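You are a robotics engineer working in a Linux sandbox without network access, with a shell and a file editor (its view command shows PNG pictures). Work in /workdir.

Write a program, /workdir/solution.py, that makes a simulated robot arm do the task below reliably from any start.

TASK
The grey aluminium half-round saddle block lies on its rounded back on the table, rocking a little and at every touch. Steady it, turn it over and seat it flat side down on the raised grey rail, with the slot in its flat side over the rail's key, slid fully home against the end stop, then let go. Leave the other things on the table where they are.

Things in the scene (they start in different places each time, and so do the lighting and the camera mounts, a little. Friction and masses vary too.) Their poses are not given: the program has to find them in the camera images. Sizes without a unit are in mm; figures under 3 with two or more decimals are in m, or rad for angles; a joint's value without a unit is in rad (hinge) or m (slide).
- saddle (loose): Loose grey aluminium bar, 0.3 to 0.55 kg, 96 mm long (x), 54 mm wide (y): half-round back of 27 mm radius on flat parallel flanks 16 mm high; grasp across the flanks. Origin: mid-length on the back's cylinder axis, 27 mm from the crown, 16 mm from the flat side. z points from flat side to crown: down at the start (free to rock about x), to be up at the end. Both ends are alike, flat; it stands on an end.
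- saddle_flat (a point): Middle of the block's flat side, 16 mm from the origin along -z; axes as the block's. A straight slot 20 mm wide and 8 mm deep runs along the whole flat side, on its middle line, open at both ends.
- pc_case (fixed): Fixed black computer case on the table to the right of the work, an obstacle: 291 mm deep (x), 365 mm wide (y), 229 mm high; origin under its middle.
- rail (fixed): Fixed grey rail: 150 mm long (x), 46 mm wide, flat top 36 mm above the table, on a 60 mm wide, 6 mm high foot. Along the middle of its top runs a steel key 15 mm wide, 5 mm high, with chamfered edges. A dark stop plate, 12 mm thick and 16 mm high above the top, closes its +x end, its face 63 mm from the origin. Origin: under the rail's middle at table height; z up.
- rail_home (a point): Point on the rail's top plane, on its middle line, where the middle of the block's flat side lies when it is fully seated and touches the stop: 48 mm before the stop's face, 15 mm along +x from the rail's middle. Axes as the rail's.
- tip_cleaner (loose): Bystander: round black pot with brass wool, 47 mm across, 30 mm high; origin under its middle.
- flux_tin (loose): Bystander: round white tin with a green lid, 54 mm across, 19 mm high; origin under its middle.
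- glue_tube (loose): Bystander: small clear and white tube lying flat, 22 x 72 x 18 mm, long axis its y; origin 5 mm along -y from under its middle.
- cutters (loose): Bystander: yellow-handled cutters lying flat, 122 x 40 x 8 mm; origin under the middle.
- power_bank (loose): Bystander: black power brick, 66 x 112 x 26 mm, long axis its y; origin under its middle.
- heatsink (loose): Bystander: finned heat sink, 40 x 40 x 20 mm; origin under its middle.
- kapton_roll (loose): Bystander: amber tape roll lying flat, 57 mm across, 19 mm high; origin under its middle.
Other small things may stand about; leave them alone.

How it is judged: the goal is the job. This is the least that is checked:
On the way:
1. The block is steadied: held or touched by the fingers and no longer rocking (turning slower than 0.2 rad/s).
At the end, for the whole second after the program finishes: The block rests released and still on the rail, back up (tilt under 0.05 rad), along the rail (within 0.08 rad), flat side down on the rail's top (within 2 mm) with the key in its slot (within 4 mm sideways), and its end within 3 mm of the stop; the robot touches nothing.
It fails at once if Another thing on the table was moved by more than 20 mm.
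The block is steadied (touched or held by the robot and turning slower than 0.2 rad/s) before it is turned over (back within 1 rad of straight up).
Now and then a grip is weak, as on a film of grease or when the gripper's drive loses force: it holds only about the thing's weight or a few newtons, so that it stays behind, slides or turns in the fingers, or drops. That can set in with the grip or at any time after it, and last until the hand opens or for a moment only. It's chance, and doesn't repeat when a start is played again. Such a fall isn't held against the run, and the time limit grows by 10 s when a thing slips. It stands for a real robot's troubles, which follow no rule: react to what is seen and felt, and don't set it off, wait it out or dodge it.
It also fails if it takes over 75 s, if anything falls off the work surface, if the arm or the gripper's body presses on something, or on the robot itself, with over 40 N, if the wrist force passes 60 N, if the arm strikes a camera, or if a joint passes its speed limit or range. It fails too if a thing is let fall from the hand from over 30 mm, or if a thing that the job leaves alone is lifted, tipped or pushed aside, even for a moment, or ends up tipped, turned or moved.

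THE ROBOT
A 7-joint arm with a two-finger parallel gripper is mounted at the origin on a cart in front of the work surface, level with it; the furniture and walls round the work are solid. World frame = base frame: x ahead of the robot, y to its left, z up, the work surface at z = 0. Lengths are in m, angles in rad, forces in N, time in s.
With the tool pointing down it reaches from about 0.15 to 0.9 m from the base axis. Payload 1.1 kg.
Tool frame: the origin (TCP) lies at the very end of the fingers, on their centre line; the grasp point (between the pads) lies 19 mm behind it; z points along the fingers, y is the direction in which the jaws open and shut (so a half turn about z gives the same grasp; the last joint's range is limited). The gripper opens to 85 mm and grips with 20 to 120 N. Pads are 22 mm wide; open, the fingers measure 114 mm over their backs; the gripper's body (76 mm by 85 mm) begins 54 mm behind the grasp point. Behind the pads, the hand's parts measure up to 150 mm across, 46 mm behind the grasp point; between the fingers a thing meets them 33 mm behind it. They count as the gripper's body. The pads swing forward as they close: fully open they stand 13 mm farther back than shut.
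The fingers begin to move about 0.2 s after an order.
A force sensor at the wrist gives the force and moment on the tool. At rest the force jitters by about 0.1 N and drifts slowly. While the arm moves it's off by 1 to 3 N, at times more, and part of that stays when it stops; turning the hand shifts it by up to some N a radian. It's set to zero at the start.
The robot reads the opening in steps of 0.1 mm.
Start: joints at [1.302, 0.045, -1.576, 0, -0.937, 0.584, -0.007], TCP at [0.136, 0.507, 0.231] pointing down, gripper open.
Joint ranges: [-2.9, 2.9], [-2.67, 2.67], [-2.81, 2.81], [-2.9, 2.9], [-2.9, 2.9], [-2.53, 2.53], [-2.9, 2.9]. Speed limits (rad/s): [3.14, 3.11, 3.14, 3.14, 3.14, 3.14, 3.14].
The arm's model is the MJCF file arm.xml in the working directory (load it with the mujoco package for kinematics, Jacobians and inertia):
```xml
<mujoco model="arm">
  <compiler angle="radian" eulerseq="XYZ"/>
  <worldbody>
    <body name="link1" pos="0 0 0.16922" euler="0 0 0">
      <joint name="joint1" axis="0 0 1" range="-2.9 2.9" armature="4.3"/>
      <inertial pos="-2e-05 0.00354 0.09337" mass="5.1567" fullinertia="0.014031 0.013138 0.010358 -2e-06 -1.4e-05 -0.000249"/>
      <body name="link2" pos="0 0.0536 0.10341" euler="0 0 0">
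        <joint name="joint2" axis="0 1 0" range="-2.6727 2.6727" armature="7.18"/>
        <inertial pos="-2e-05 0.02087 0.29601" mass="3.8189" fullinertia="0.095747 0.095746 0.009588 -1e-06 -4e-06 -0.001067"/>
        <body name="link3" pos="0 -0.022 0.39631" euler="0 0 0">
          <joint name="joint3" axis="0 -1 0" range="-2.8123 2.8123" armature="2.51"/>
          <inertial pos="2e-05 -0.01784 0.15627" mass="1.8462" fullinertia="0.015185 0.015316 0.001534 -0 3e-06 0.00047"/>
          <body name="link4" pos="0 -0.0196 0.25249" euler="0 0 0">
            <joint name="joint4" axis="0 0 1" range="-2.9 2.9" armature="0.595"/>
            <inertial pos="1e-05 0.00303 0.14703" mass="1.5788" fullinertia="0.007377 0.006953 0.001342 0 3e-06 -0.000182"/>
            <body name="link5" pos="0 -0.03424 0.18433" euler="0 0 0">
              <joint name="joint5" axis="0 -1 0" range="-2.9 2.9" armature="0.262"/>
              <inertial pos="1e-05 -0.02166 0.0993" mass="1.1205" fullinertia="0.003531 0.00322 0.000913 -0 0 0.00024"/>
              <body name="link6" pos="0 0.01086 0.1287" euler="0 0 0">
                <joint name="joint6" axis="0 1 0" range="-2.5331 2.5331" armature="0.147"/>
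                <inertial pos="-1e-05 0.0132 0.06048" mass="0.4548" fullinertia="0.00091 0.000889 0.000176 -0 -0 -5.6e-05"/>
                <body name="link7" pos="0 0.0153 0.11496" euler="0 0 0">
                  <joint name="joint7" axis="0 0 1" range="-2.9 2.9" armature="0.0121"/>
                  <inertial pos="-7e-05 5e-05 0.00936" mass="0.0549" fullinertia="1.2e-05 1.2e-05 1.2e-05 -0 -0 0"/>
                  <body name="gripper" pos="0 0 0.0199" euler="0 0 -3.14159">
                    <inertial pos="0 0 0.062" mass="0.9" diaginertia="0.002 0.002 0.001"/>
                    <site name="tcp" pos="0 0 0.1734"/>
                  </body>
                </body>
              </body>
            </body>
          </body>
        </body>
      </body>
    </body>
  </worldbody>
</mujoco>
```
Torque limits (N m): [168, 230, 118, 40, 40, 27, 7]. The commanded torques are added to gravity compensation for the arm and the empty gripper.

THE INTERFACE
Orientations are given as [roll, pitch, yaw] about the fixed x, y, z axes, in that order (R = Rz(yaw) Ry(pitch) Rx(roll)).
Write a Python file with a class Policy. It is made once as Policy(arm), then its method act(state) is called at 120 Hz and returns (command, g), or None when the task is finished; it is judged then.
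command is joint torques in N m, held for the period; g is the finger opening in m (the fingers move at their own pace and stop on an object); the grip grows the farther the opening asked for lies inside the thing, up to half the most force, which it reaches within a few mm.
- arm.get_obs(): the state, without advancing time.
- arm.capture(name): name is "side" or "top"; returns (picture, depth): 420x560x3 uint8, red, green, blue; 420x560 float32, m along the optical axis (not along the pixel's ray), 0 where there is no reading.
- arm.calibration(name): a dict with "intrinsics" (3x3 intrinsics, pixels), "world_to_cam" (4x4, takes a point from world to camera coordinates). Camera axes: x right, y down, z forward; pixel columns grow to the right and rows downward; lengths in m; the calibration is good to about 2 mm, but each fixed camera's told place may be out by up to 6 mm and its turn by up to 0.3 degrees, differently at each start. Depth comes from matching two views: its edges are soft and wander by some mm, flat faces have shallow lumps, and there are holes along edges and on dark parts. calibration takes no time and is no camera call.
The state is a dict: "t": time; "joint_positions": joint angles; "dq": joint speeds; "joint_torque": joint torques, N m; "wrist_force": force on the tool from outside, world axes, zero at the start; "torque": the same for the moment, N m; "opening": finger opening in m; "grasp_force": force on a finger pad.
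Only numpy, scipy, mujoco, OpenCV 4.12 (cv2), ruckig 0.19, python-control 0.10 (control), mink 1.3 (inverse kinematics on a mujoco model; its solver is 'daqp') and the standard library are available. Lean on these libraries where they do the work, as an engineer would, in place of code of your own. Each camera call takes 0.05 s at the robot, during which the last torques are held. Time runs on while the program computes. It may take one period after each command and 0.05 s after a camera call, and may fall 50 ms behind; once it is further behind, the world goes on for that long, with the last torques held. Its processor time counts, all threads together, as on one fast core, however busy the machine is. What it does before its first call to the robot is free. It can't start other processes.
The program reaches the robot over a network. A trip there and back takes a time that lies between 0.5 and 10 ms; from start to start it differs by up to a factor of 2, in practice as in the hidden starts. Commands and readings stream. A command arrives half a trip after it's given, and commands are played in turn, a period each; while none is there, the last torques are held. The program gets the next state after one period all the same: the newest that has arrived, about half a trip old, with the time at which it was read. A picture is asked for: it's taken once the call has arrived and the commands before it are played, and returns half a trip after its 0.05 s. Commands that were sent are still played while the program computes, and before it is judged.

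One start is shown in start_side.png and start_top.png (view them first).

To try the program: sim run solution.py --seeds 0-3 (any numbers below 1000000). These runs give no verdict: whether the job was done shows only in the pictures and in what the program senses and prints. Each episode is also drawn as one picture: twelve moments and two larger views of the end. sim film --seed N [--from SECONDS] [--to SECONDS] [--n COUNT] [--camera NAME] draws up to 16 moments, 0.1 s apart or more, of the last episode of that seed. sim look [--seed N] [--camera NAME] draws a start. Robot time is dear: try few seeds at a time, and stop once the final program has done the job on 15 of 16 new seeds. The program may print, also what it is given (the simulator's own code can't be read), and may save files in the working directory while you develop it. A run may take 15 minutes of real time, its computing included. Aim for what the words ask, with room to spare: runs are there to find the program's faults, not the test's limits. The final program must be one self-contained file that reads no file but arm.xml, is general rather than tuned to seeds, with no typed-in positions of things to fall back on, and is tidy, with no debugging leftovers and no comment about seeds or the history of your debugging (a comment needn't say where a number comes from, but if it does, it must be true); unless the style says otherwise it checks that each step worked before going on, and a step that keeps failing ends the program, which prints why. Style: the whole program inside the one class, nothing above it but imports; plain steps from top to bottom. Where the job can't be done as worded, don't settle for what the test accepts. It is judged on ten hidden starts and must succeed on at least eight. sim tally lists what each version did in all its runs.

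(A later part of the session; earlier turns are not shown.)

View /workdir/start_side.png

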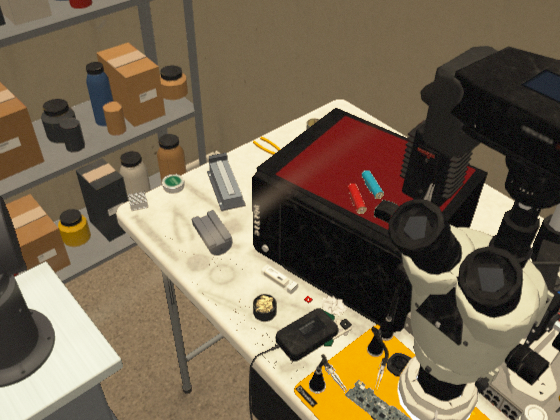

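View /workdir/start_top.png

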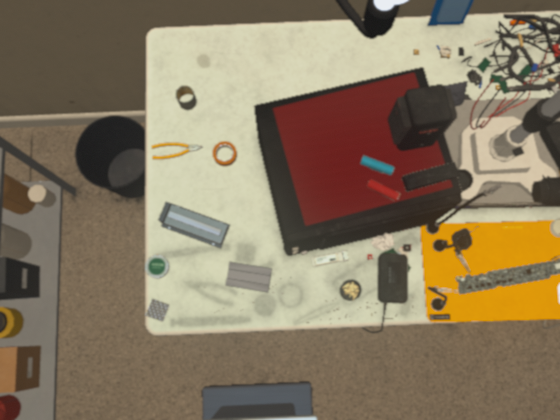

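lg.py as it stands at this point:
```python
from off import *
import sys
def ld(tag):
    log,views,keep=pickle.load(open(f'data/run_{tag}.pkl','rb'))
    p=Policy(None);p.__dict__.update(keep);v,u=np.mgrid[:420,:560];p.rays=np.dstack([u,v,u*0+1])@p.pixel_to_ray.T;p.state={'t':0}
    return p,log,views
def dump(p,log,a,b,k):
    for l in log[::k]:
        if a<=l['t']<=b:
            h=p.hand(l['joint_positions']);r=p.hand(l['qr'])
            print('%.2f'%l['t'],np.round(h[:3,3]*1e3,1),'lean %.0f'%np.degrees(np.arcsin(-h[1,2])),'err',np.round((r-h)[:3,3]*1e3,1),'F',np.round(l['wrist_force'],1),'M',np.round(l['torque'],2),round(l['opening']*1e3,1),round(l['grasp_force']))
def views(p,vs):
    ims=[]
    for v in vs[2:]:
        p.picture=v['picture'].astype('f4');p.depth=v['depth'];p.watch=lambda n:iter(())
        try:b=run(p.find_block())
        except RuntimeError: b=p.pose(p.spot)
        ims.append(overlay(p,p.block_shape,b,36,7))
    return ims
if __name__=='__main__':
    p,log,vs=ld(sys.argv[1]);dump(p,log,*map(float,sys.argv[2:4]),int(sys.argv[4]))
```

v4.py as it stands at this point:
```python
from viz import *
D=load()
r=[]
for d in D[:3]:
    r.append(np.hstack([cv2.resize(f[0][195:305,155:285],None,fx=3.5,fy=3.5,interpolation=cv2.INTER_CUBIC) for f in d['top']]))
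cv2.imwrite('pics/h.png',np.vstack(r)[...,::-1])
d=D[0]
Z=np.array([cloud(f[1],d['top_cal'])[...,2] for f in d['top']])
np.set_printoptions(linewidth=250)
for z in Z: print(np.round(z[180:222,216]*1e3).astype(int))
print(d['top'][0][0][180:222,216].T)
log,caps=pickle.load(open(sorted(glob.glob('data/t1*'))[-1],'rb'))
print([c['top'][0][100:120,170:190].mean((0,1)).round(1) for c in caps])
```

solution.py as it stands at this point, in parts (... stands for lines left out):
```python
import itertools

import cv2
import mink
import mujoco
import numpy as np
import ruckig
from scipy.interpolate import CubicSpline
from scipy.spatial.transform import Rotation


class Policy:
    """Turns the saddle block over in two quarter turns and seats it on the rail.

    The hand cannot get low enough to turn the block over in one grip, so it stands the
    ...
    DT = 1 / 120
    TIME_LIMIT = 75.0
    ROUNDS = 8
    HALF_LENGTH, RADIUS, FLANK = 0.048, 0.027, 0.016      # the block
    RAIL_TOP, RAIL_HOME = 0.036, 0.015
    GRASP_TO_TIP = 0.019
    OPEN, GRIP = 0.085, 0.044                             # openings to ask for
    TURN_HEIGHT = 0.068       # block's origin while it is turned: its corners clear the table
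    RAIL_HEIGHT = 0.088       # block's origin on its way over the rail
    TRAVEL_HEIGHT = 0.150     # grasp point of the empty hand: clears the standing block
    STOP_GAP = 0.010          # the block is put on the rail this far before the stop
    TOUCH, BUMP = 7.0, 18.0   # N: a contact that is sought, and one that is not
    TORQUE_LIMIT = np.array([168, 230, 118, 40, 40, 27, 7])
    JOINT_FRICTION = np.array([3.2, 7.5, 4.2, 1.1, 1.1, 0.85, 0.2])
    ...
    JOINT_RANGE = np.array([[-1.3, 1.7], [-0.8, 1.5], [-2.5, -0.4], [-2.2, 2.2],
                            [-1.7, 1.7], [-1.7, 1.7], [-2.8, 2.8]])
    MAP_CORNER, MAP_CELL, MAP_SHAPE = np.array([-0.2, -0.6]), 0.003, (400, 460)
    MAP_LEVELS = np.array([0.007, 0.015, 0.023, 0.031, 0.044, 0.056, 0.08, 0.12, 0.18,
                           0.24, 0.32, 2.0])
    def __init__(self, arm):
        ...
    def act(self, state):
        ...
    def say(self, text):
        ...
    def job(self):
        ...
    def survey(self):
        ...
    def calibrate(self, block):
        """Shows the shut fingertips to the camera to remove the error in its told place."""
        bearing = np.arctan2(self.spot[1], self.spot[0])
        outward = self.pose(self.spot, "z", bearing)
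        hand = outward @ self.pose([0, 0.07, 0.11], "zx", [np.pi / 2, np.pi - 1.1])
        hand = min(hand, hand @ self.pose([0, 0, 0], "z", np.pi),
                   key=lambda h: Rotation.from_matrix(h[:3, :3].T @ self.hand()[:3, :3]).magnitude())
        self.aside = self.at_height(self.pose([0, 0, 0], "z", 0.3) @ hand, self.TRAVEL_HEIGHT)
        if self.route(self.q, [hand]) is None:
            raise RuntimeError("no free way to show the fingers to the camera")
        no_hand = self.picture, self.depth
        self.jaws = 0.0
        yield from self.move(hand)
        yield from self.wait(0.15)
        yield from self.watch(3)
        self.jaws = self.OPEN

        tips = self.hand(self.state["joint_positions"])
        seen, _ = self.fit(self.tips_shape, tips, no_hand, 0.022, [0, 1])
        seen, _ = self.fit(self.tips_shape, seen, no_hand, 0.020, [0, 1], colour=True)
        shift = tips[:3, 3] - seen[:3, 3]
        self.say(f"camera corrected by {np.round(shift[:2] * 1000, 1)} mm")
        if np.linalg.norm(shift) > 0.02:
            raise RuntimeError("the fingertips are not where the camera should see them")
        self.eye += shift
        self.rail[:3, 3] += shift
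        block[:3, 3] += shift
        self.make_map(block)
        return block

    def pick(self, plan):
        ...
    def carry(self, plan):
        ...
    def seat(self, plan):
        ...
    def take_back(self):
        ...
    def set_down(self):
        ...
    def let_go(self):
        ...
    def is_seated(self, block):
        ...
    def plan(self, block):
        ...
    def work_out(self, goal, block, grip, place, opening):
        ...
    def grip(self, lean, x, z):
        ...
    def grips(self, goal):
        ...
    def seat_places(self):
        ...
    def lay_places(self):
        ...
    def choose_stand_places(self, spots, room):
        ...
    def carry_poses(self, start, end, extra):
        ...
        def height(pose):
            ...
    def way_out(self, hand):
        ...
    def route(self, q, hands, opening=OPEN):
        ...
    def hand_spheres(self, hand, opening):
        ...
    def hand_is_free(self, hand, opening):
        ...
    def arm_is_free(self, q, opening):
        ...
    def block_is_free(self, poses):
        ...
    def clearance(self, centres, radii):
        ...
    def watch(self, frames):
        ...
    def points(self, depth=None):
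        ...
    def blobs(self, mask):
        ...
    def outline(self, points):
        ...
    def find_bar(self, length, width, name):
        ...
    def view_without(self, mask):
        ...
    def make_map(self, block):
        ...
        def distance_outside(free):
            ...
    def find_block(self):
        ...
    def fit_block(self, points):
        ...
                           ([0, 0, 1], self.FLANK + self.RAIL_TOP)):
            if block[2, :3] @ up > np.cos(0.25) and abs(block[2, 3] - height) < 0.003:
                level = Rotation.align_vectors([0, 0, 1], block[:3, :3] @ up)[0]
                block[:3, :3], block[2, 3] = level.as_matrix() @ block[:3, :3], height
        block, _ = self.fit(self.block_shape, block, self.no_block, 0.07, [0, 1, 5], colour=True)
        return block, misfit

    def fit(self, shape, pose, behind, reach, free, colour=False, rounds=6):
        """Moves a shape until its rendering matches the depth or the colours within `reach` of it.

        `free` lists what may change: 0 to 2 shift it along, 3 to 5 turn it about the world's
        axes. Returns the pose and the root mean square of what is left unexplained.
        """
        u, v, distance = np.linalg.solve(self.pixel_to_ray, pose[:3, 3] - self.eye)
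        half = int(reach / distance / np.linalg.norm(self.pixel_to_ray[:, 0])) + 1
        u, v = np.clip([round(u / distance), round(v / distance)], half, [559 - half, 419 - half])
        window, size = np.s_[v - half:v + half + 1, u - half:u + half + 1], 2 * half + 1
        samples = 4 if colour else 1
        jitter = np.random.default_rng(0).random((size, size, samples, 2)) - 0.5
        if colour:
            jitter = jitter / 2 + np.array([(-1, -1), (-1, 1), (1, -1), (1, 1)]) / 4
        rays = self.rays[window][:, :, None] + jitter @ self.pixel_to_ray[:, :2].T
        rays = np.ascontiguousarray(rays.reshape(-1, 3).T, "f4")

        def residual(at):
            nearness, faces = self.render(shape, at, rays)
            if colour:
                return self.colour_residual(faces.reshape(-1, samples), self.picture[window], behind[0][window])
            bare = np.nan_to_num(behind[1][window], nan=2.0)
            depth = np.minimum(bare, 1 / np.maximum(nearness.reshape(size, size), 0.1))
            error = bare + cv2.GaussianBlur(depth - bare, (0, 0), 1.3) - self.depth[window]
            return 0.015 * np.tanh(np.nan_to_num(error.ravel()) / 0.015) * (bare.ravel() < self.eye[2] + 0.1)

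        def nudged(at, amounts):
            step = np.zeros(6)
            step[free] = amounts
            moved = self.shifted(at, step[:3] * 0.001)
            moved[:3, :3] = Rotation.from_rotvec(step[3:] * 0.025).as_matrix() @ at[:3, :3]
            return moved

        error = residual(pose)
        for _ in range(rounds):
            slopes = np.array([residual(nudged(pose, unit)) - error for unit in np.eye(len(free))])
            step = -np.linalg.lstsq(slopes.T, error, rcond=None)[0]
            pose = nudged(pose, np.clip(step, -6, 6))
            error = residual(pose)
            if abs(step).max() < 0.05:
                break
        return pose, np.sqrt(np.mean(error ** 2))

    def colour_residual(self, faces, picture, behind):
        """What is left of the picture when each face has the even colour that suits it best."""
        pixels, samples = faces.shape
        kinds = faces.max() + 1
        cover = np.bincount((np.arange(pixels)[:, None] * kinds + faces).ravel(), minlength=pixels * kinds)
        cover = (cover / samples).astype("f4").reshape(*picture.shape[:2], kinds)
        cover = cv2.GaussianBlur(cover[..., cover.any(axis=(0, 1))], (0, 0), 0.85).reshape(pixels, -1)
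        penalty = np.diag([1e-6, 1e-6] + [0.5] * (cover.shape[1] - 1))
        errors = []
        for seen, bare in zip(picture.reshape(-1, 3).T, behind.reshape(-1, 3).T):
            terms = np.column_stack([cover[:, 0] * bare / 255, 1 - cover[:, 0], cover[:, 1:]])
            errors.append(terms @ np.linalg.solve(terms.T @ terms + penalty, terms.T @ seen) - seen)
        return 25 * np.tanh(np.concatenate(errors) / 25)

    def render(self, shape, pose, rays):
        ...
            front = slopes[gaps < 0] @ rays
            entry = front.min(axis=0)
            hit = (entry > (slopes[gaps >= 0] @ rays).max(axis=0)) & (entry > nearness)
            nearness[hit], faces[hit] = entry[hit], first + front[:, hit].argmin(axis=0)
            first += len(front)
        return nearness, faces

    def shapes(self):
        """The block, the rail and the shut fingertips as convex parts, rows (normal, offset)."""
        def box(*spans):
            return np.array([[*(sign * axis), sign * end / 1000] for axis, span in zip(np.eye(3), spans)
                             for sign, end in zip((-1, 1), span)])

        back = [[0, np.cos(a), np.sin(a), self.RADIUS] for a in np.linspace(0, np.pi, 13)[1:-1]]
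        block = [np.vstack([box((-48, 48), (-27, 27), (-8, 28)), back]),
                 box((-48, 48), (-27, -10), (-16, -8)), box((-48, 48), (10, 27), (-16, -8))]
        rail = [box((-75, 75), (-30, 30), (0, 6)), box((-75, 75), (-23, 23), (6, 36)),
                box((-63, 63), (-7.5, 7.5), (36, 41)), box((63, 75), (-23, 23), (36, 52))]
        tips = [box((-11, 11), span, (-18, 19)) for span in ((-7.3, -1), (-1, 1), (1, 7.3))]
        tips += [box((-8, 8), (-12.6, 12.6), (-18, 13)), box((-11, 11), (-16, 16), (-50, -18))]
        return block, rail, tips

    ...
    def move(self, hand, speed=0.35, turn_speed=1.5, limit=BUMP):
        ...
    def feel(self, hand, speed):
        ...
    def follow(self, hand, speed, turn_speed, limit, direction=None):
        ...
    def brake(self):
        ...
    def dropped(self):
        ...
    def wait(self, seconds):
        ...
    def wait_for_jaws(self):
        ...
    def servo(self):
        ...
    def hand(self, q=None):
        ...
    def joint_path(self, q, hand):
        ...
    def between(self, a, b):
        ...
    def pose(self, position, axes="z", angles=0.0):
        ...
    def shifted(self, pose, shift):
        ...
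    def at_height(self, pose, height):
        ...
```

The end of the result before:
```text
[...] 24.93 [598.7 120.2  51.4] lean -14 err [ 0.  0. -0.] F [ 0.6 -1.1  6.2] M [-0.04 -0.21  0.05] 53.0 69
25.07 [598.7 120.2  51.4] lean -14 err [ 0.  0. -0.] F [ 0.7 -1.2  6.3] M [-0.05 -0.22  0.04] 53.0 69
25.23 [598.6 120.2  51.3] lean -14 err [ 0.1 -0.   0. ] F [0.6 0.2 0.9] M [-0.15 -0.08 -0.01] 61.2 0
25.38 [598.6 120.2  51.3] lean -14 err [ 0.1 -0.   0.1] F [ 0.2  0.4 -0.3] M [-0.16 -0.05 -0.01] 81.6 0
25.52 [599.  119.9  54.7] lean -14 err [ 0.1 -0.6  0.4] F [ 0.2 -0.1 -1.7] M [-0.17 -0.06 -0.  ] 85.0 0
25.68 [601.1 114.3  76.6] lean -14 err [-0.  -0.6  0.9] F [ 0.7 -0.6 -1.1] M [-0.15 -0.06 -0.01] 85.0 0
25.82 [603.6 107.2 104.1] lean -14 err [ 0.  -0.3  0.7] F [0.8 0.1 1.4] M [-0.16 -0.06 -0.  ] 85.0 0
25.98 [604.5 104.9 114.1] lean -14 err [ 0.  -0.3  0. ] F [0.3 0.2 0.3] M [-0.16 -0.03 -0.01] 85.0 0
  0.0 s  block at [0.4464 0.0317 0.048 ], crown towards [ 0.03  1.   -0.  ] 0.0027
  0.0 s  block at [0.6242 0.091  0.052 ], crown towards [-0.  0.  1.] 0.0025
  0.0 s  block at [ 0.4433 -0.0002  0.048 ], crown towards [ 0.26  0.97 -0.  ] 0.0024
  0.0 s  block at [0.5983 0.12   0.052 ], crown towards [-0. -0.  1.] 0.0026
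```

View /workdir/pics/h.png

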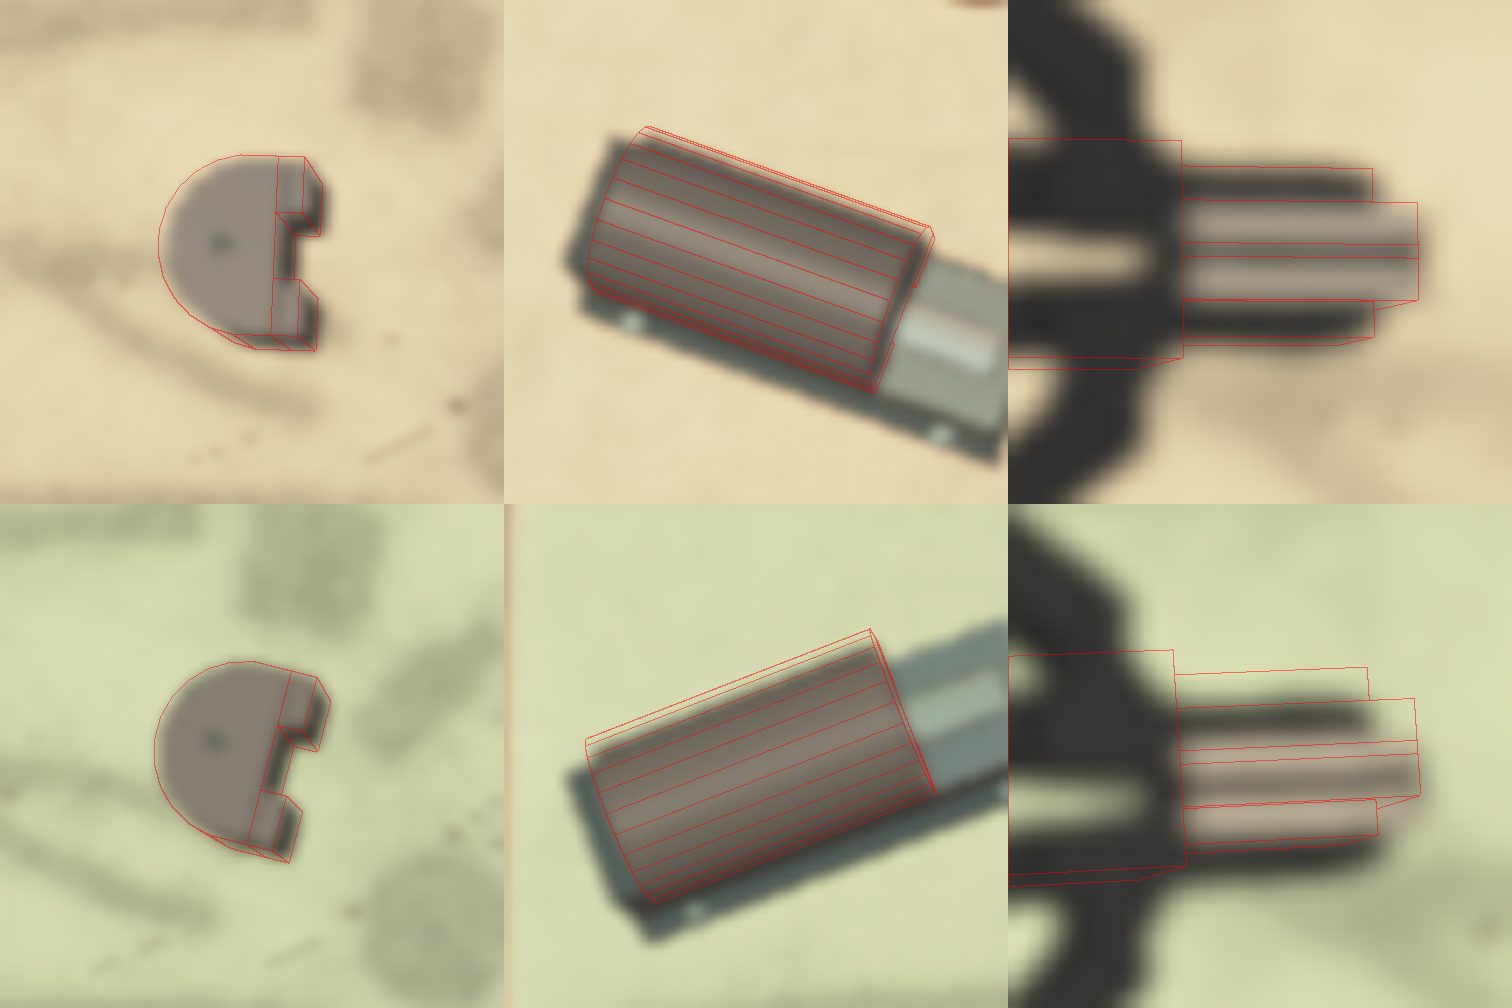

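```bash
cd /workdir; cat > ed.py <<'E'
s=open('solution.py').read()
def R(a,b):
    global s
    assert a in s,a
    s=s.replace(a,b)
def between(a,b,new):
    global s
    i=s.index(a);j=s.index(b,i);s=s[:i]+new+s[j:]
def save(): open('solution.py','w').write(s)
E
python - <<'E'
from ed import *
between('    def colour_residual','    def shapes','''    def colour_residual(self, shape, faces, picture, behind):
        """What is left of the picture when the faces have the colours that suit it best.

        Faces of one part that point nearly the same way must have nearly the same colour.
        """
        normals = np.vstack(shape)[:, :3]
        part = np.repeat(np.arange(len(shape)), [len(planes) for planes in shape])
        alike = (part[:, None] == part) * np.exp(2 * (normals @ normals.T - 1))
        pixels, samples = faces.shape
        kinds = len(normals) + 1
        cover = np.bincount((np.arange(pixels)[:, None] * kinds + faces).ravel(), minlength=pixels * kinds)
        cover = (cover / samples).astype("f4").reshape(*picture.shape[:2], kinds)
        shown = np.flatnonzero(cover[..., 1:].any(axis=(0, 1)))
        cover = cv2.GaussianBlur(cover[..., [0, *(shown + 1)]], (0, 0), 0.85).reshape(pixels, -1)
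        penalty = block_diag(1e-6 * np.eye(2), 0.5 * np.linalg.inv(alike[np.ix_(shown, shown)]))
        errors = []
        for seen, bare in zip(picture.reshape(-1, 3).T, behind.reshape(-1, 3).T):
            terms = np.column_stack([cover[:, 0] * bare / 255, 1 - cover[:, 0], cover[:, 1:]])
            errors.append(terms @ np.linalg.solve(terms.T @ terms + penalty, terms.T @ seen) - seen)
        return 25 * np.tanh(np.concatenate(errors) / 25)

    def render(self, shape, pose, rays):
        """Casts rays at a union of convex parts: 1 / depth and face number, both 0 for a miss."""
        eye = pose[:3, :3].T @ (self.eye - pose[:3, 3])
        nearness, faces, first = np.zeros(rays.shape[1], "f4"), np.zeros(rays.shape[1], int), 1
        for planes in shape:
            gaps = planes[:, 3] - planes[:, :3] @ eye
            slopes = (planes[:, :3] / gaps[:, None] @ pose[:3, :3].T).astype("f4")
            front = slopes[gaps < 0] @ rays
            entry = front.min(axis=0)
            hit = (entry > (slopes[gaps >= 0] @ rays).max(axis=0)) & (entry > nearness)
            nearness[hit] = entry[hit]
            faces[hit] = first + np.flatnonzero(gaps < 0)[front[:, hit].argmin(axis=0)]
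            first += len(planes)
        return nearness, faces

''')
R("self.colour_residual(faces.reshape(-1, samples), self.picture[window], behind[0][window])","self.colour_residual(shape, faces.reshape(-1, samples),\n                                            self.picture[window], behind[0][window])")
R("from scipy.spatial","from scipy.linalg import block_diag\nfrom scipy.spatial")
R("colour=False, rounds=6):","colour=False, rounds=6, search=0):")
R('''axes. Returns the pose and the root mean square of what is left unexplained.
''','''axes. It starts from the best point of a grid that spreads `search` mm each way.
        Returns the pose and the root mean square of what is left unexplained.
''')
R('''        error = residual(pose)
        for _ in range(rounds):''','''        if search:
            grid = itertools.product(np.arange(-search, search + 1, 1.5), repeat=len(free))
            pose = min((nudged(pose, point) for point in grid), key=lambda at: np.sum(residual(at) ** 2))
        error = residual(pose)
        for _ in range(rounds):''')
R("        seen, _ = self.fit(self.tips_shape, seen, no_hand, 0.020, [0, 1], colour=True)\n","        seen, _ = self.fit(self.tips_shape, seen, no_hand, 0.022, [0, 1], colour=True, search=6)\n")
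R("box((-11, 11), (-16, 16), (-50, -18))]","box((-11, 11), (-16, 16), (-50, -18)),\n                 box((-11, 11), (-30, 30), (-50, -24))]")
save()
E
cat > chk.py <<'E'
from lg import *
o=[]
for t in sys.argv[1:]:
    p,log,vs=ld(t);ims=views(p,vs)[:2];v=vs[1];p.picture=v['picture'].astype('f4');p.depth=v['depth'];e=p.eye;p.eye=v['eye']
    nh=vs[0]['picture'].astype('f4'),vs[0]['depth'];tips=p.hand(v['q'])
    a,_=p.fit(p.tips_shape,tips,nh,.022,[0,1]);b,r=p.fit(p.tips_shape,a,nh,.022,[0,1],colour=True,search=6)
    print('depth',(tips-a)[:2,3],'colour',(tips-b)[:2,3],r,'was',(e-p.eye)[:2])
    ims.append(overlay(p,p.tips_shape,b,18,14));o.append(np.hstack(ims))
    p.eye=e;p.picture=vs[-1]['picture'].astype('f4');p.depth=vs[-1]['depth'];p.is_seated(run(p.find_block()))
cv2.imwrite('pics/h.png',np.vstack(o))
E
python chk.py 15698542 15698541
```

View /workdir/pics/h.png

```text
  0.0 s  block at [0.4464 0.0318 0.048 ], crown towards [ 0.02  1.   -0.  ] 0.0027
  0.0 s  block at [0.6219 0.0919 0.052 ], crown towards [-0.  0.  1.] 0.0025
depth [-0.0049 -0.002 ] colour [-0.0043 -0.0029] 7.272250952278176 was [-0.0046 -0.0028]
  0.0 s  block at [0.6219 0.0919 0.052 ], crown towards [-0.  0.  1.] 0.0025
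  0.0 s  on the rail: gap 1.0, sideways 0.1, height 0.0 mm, turned -0.002 rad
  0.0 s  block at [ 0.4433 -0.0002  0.048 ], crown towards [ 0.26  0.97 -0.  ] 0.0024
  0.0 s  block at [0.5978 0.1196 0.052 ], crown towards [-0. -0.  1.] 0.0026
depth [ 0.001  -0.0102] colour [ 0.0036 -0.0088] 6.385692508167799 was [-0.0011 -0.0093]
  0.0 s  block at [0.5978 0.1196 0.052 ], crown towards [-0. -0.  1.] 0.0026
  0.0 s  on the rail: gap -0.2, sideways -2.6, height 0.0 mm, turned 0.000 rad
```

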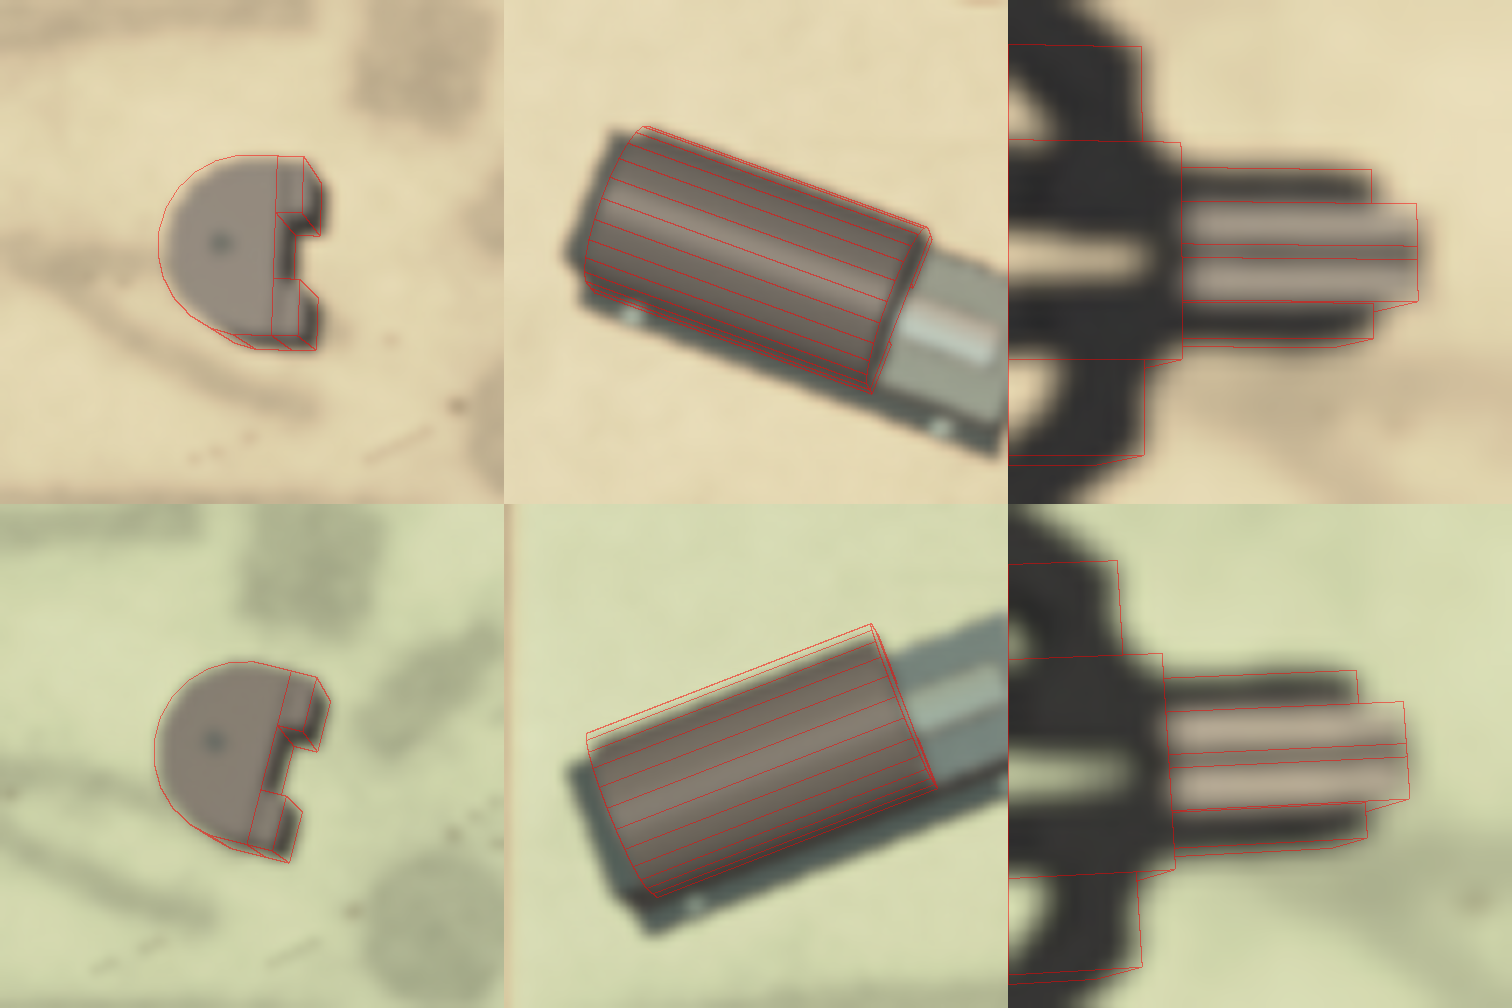

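```bash
cd /workdir; cat > prof.py <<'E'
from lg import *
import solution,re
src=open('solution.py').read()
for pen,k in((.5,2),(5,2),(.5,.5),(5,.5),(20,1)):
  ns={};exec(src.replace('0.5 * np.linalg.inv',f'{pen} * np.linalg.inv').replace('np.exp(2 *',f'np.exp({k} *'),ns)
  for t in sys.argv[1:]:
    p,log,vs=ld(t);p.__class__=ns['Policy'];v=vs[-1];p.picture=v['picture'].astype('f4');p.depth=v['depth']
    T=p.rail@p.pose([.015,0,.052])
    c=[p.fit(p.block_shape,T@p.pose([0,y*1e-3,0]),p.no_block,.07,[0],colour=True,rounds=0)[1] for y in range(-5,6)]
    d=np.linalg.inv(T)@p.fit(p.block_shape,T,p.no_block,.07,[0,1,5])[0]
    print(pen,k,np.round(c,2),d[:2,3])
E
python prof.py 15698542 15698541
```

```text
0.5 2 [4.07 3.72 3.5  3.43 3.21 2.99 3.21 4.24 5.01 5.62 6.  ] [ 0.0008 -0.0007]
0.5 2 [3.06 2.7  2.37 2.37 2.32 2.04 1.58 1.63 2.79 3.93 4.68] [ 0.0015 -0.0006]
5 2 [5.66 5.33 4.95 4.54 3.96 3.43 3.53 4.5  5.16 5.71 6.08] [ 0.0008 -0.0007]
5 2 [4.6  4.43 4.19 4.01 3.61 2.89 2.04 1.82 2.98 4.04 4.73] [ 0.0015 -0.0006]
0.5 0.5 [5.73 5.41 5.1  4.73 4.22 3.65 3.61 4.49 5.16 5.68 6.03] [ 0.0008 -0.0007]
0.5 0.5 [4.66 4.44 4.22 4.07 3.68 3.   2.14 1.77 2.88 3.99 4.72] [ 0.0015 -0.0006]
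5 0.5 [7.38 6.94 6.37 5.77 5.03 4.18 4.02 4.86 5.48 6.06 6.49] [ 0.0008 -0.0007]
5 0.5 [6.4  6.09 5.71 5.29 4.66 3.73 2.67 2.23 3.27 4.23 4.92] [ 0.0015 -0.0006]
20 1 [7.65 7.19 6.57 5.92 5.12 4.26 4.2  5.03 5.63 6.21 6.69] [ 0.0008 -0.0007]
20 1 [6.77 6.42 6.   5.53 4.87 3.93 2.9  2.61 3.59 4.49 5.13] [ 0.0015 -0.0006]
```

```bash
cd /workdir; sed -i 's/0.5 \* np.linalg.inv/3 * np.linalg.inv/; s/np.exp(2 \* (normals @ normals.T - 1))/np.exp(normals @ normals.T - 1)/' solution.py; python chk.py 15698542 15698541 | grep -v "block at"; cat solution.py devtail.py > dev.py; sim run dev.py --seeds 2-7 | grep -v drawn
```

```text
depth [-0.0049 -0.002 ] colour [-0.0043 -0.0027] 7.803897030372609 was [-0.0046 -0.0028]
  0.0 s  on the rail: gap 0.9, sideways 0.6, height 0.0 mm, turned 0.001 rad
depth [ 0.001  -0.0102] colour [ 0.0037 -0.0089] 7.324139279591143 was [-0.0011 -0.0093]
  0.0 s  on the rail: gap -0.3, sideways 1.6, height 0.0 mm, turned 0.001 rad
seed 2: ran (30.44 s, 0.97 s of it while the program computed)
  peaks (forces smoothed over 0.04 s; joint_speed as a share of its limit): {'wrist_N': 6.97, 'joint_speed': 0.54}
  printed:
    tag 15932858
      3.8 s  camera corrected by [-4.8 -3.9] mm
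      3.9 s  going to stand the block
      7.0 s  gripped 53.4 mm with 67 N
     10.3 s  lowered 21.5 mm
     14.0 s  block at [0.4503 0.0076 0.045 ], crown towards [0.08 0.98 0.2 ] 0.0030
     14.0 s  going to seat the block
     17.4 s  gripped 52.9 mm with 64 N
     21.4 s  touched down +13.9 mm from the expected height
     21.4 s  taking the block back to the table
     25.3 s  lowered 58.9 mm
     28.9 s  block at [0.4449 0.0103 0.0144], crown towards [ 0.92 -0.03  0.39] 0.0021
     28.9 s  giving up: the block lies where the fingers cannot get at its flanks
seed 3: ran (35.3 s, 0.96 s of it while the program computed)
  peaks (forces smoothed over 0.04 s; joint_speed as a share of its limit): {'wrist_N': 18.45, 'joint_speed': 0.54}
  printed:
    tag 15932715
      3.8 s  camera corrected by [-0.2  2.2] mm
      4.0 s  going to stand the block
      7.0 s  gripped 53.3 mm with 68 N
     10.2 s  lowered 14.5 mm
     13.7 s  block at [0.4457 0.0238 0.048 ], crown towards [ 0.01  1.   -0.  ] 0.0032
     13.8 s  going to seat the block
     16.9 s  gripped 52.6 mm with 71 N
     21.6 s  touched down -1.1 mm from the expected height
     22.6 s  slid 12.8 mm to the stop
     26.3 s  block at [0.5799 0.0764 0.0511], crown towards [-0.33 -0.06  0.94] 0.0024
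     26.5 s  going to seat the block
     29.7 s  gripped 55.2 mm with 62 N
     29.9 s  stopped by a contact
     29.9 s  taking the block back to the table
     30.1 s  stopped by a contact
     30.4 s  stopped by a contact
     30.6 s  lowered 1.5 mm
     33.8 s  block at [0.5798 0.0758 0.052 ], crown towards [-0. -0.  1.] 0.0024
     33.8 s  on the rail: gap 0.2, sideways 2.8, height 0.0 mm, turned 0.004 rad
     33.8 s  done: the block is seated against the stop
seed 4: ran (78.46 s, 1.39 s of it while the program computed)
  peaks (forces smoothed over 0.04 s; joint_speed as a share of its limit): {'wrist_N': 50.04, 'joint_speed': 0.54}
  printed:
    tag 15932790
      3.8 s  camera corrected by [ 2.9 -6.2] mm
      4.1 s  going to stand the block
      7.2 s  gripped 53.6 mm with 66 N
     10.5 s  lowered 20.5 mm
     14.1 s  block at [0.4608 0.0179 0.048 ], crown towards [0.11 0.99 0.  ] 0.0030
     14.2 s  going to seat the block
     17.4 s  gripped 53.6 mm with 66 N
     22.0 s  touched down +4.9 mm from the expected height
     22.7 s  touched down +4.8 mm from the expected height
     23.5 s  touched down +4.9 mm from the expected height
     23.5 s  taking the block back to the table
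     27.6 s  lowered 67.1 mm
     31.3 s  block at [0.4607 0.0144 0.016 ], crown towards [-0.  0.  1.] 0.0019
     31.4 s  going to seat the block
     35.1 s  gripped 52.4 mm with 65 N
     35.3 s  stopped by a contact
     35.3 s  taking the block back to the table
     35.4 s  lowered 0.2 mm
     38.9 s  block at [0.4598 0.0143 0.016 ], crown towards [ 0. -0.  1.] 0.0020
     39.0 s  going to seat the block
     42.6 s  gripped 53.5 mm with 16 N
     43.0 s  the block has left the fingers
     46.4 s  block at [0.4597 0.0143 0.016 ], crown towards [0. 0. 1.] 0.0020
     46.6 s  going to seat the block
     50.2 s  gripped 52.4 mm with 65 N
     50.4 s  stopped by a contact
     50.4 s  taking the block back to the table
     50.6 s  lowered 0.2 mm
     54.1 s  block at [0.4589 0.0139 0.016 ], crown towards [0. 0. 1.] 0.0020
     54.2 s  going to seat the block
     57.8 s  gripped 52.4 mm with 65 N
     58.0 s  stopped by a contact
     58.0 s  taking the block back to the table
     58.2 s  lowered 0.2 mm
     61.7 s  block at [0.458  0.0138 0.016 ], crown towards [ 0. -0.  1.] 0.0020
     61.8 s  going to seat the block
     65.4 s  gripped 52.4 mm with 65 N
     65.6 s  stopped by a contact
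     65.6 s  taking the block back to the table
     65.8 s  lowered 0.2 mm
     69.3 s  block at [0.4571 0.0135 0.016 ], crown towards [0. 0. 1.] 0.0018
     69.4 s  going to seat the block
     73.0 s  gripped 52.4 mm with 65 N
     73.2 s  stopped by a contact
     73.2 s  taking the block back to the table
     73.4 s  lowered 0.2 mm
     76.9 s  block at [0.456  0.0133 0.016 ], crown towards [0. 0. 1.] 0.0021
     76.9 s  giving up: the block is not seated after 8 rounds
seed 5: ran (28.32 s, 0.88 s of it while the program computed)
  peaks (forces smoothed over 0.04 s; joint_speed as a share of its limit): {'wrist_N': 7.16, 'joint_speed': 0.54}
  printed:
    tag 15933132
      3.9 s  camera corrected by [-0.6 -2.1] mm
      4.0 s  going to stand the block
      7.0 s  gripped 53.2 mm with 69 N
     10.2 s  lowered 20.0 mm
     13.8 s  block at [0.463  0.0057 0.048 ], crown towards [ 0.34  0.94 -0.  ] 0.0031
     13.9 s  going to seat the block
     17.3 s  gripped 52.5 mm with 71 N
     22.2 s  touched down +0.0 mm from the expected height
     23.1 s  slid 11.7 mm to the stop
     26.9 s  block at [0.6335 0.1053 0.052 ], crown towards [ 0. -0.  1.] 0.0024
     26.9 s  on the rail: gap 0.7, sideways -0.1, height 0.0 mm, turned 0.000 rad
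     26.9 s  done: the block is seated against the stop
seed 6: ran (29.37 s, 0.82 s of it while the program computed)
  peaks (forces smoothed over 0.04 s; joint_speed as a share of its limit): {'wrist_N': 8.47, 'joint_speed': 0.54}
  printed:
    tag 16060050
      3.7 s  camera corrected by [ 1.7 -0.5] mm
      3.9 s  going to stand the block
      7.0 s  gripped 53.5 mm with 67 N
     10.3 s  lowered 20.1 mm
     15.0 s  block at [4.62e-01 2.00e-04 4.80e-02], crown towards [0.36 0.93 0.  ] 0.0022
     15.1 s  going to seat the block
     18.5 s  gripped 52.5 mm with 71 N
     23.3 s  touched down -0.5 mm from the expected height
     24.2 s  slid 11.5 mm to the stop
     27.9 s  block at [0.6067 0.0842 0.052 ], crown towards [-0. -0.  1.] 0.0026
     27.9 s  on the rail: gap -0.3, sideways 1.7, height 0.0 mm, turned 0.006 rad
     27.9 s  done: the block is seated against the stop
seed 7: ran (28.12 s, 0.64 s of it while the program computed)
  peaks (forces smoothed over 0.04 s; joint_speed as a share of its limit): {'wrist_N': 8.0, 'joint_speed': 0.54}
  printed:
    tag 16082510
      3.7 s  camera corrected by [ 1.6 -1.6] mm
      3.8 s  going to stand the block
      6.8 s  gripped 53.8 mm with 65 N
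     10.0 s  lowered 20.2 mm
     13.6 s  block at [0.4765 0.0151 0.048 ], crown towards [0.44 0.9  0.  ] 0.0033
     13.7 s  going to seat the block
     17.1 s  gripped 52.5 mm with 70 N
     22.0 s  touched down -0.3 mm from the expected height
     23.0 s  slid 11.8 mm to the stop
     26.7 s  block at [0.619  0.0737 0.0519], crown towards [-0.93 -0.33  0.14] 0.0026
     26.7 s  giving up: the block lies where the fingers cannot get at its flanks
6 run
```

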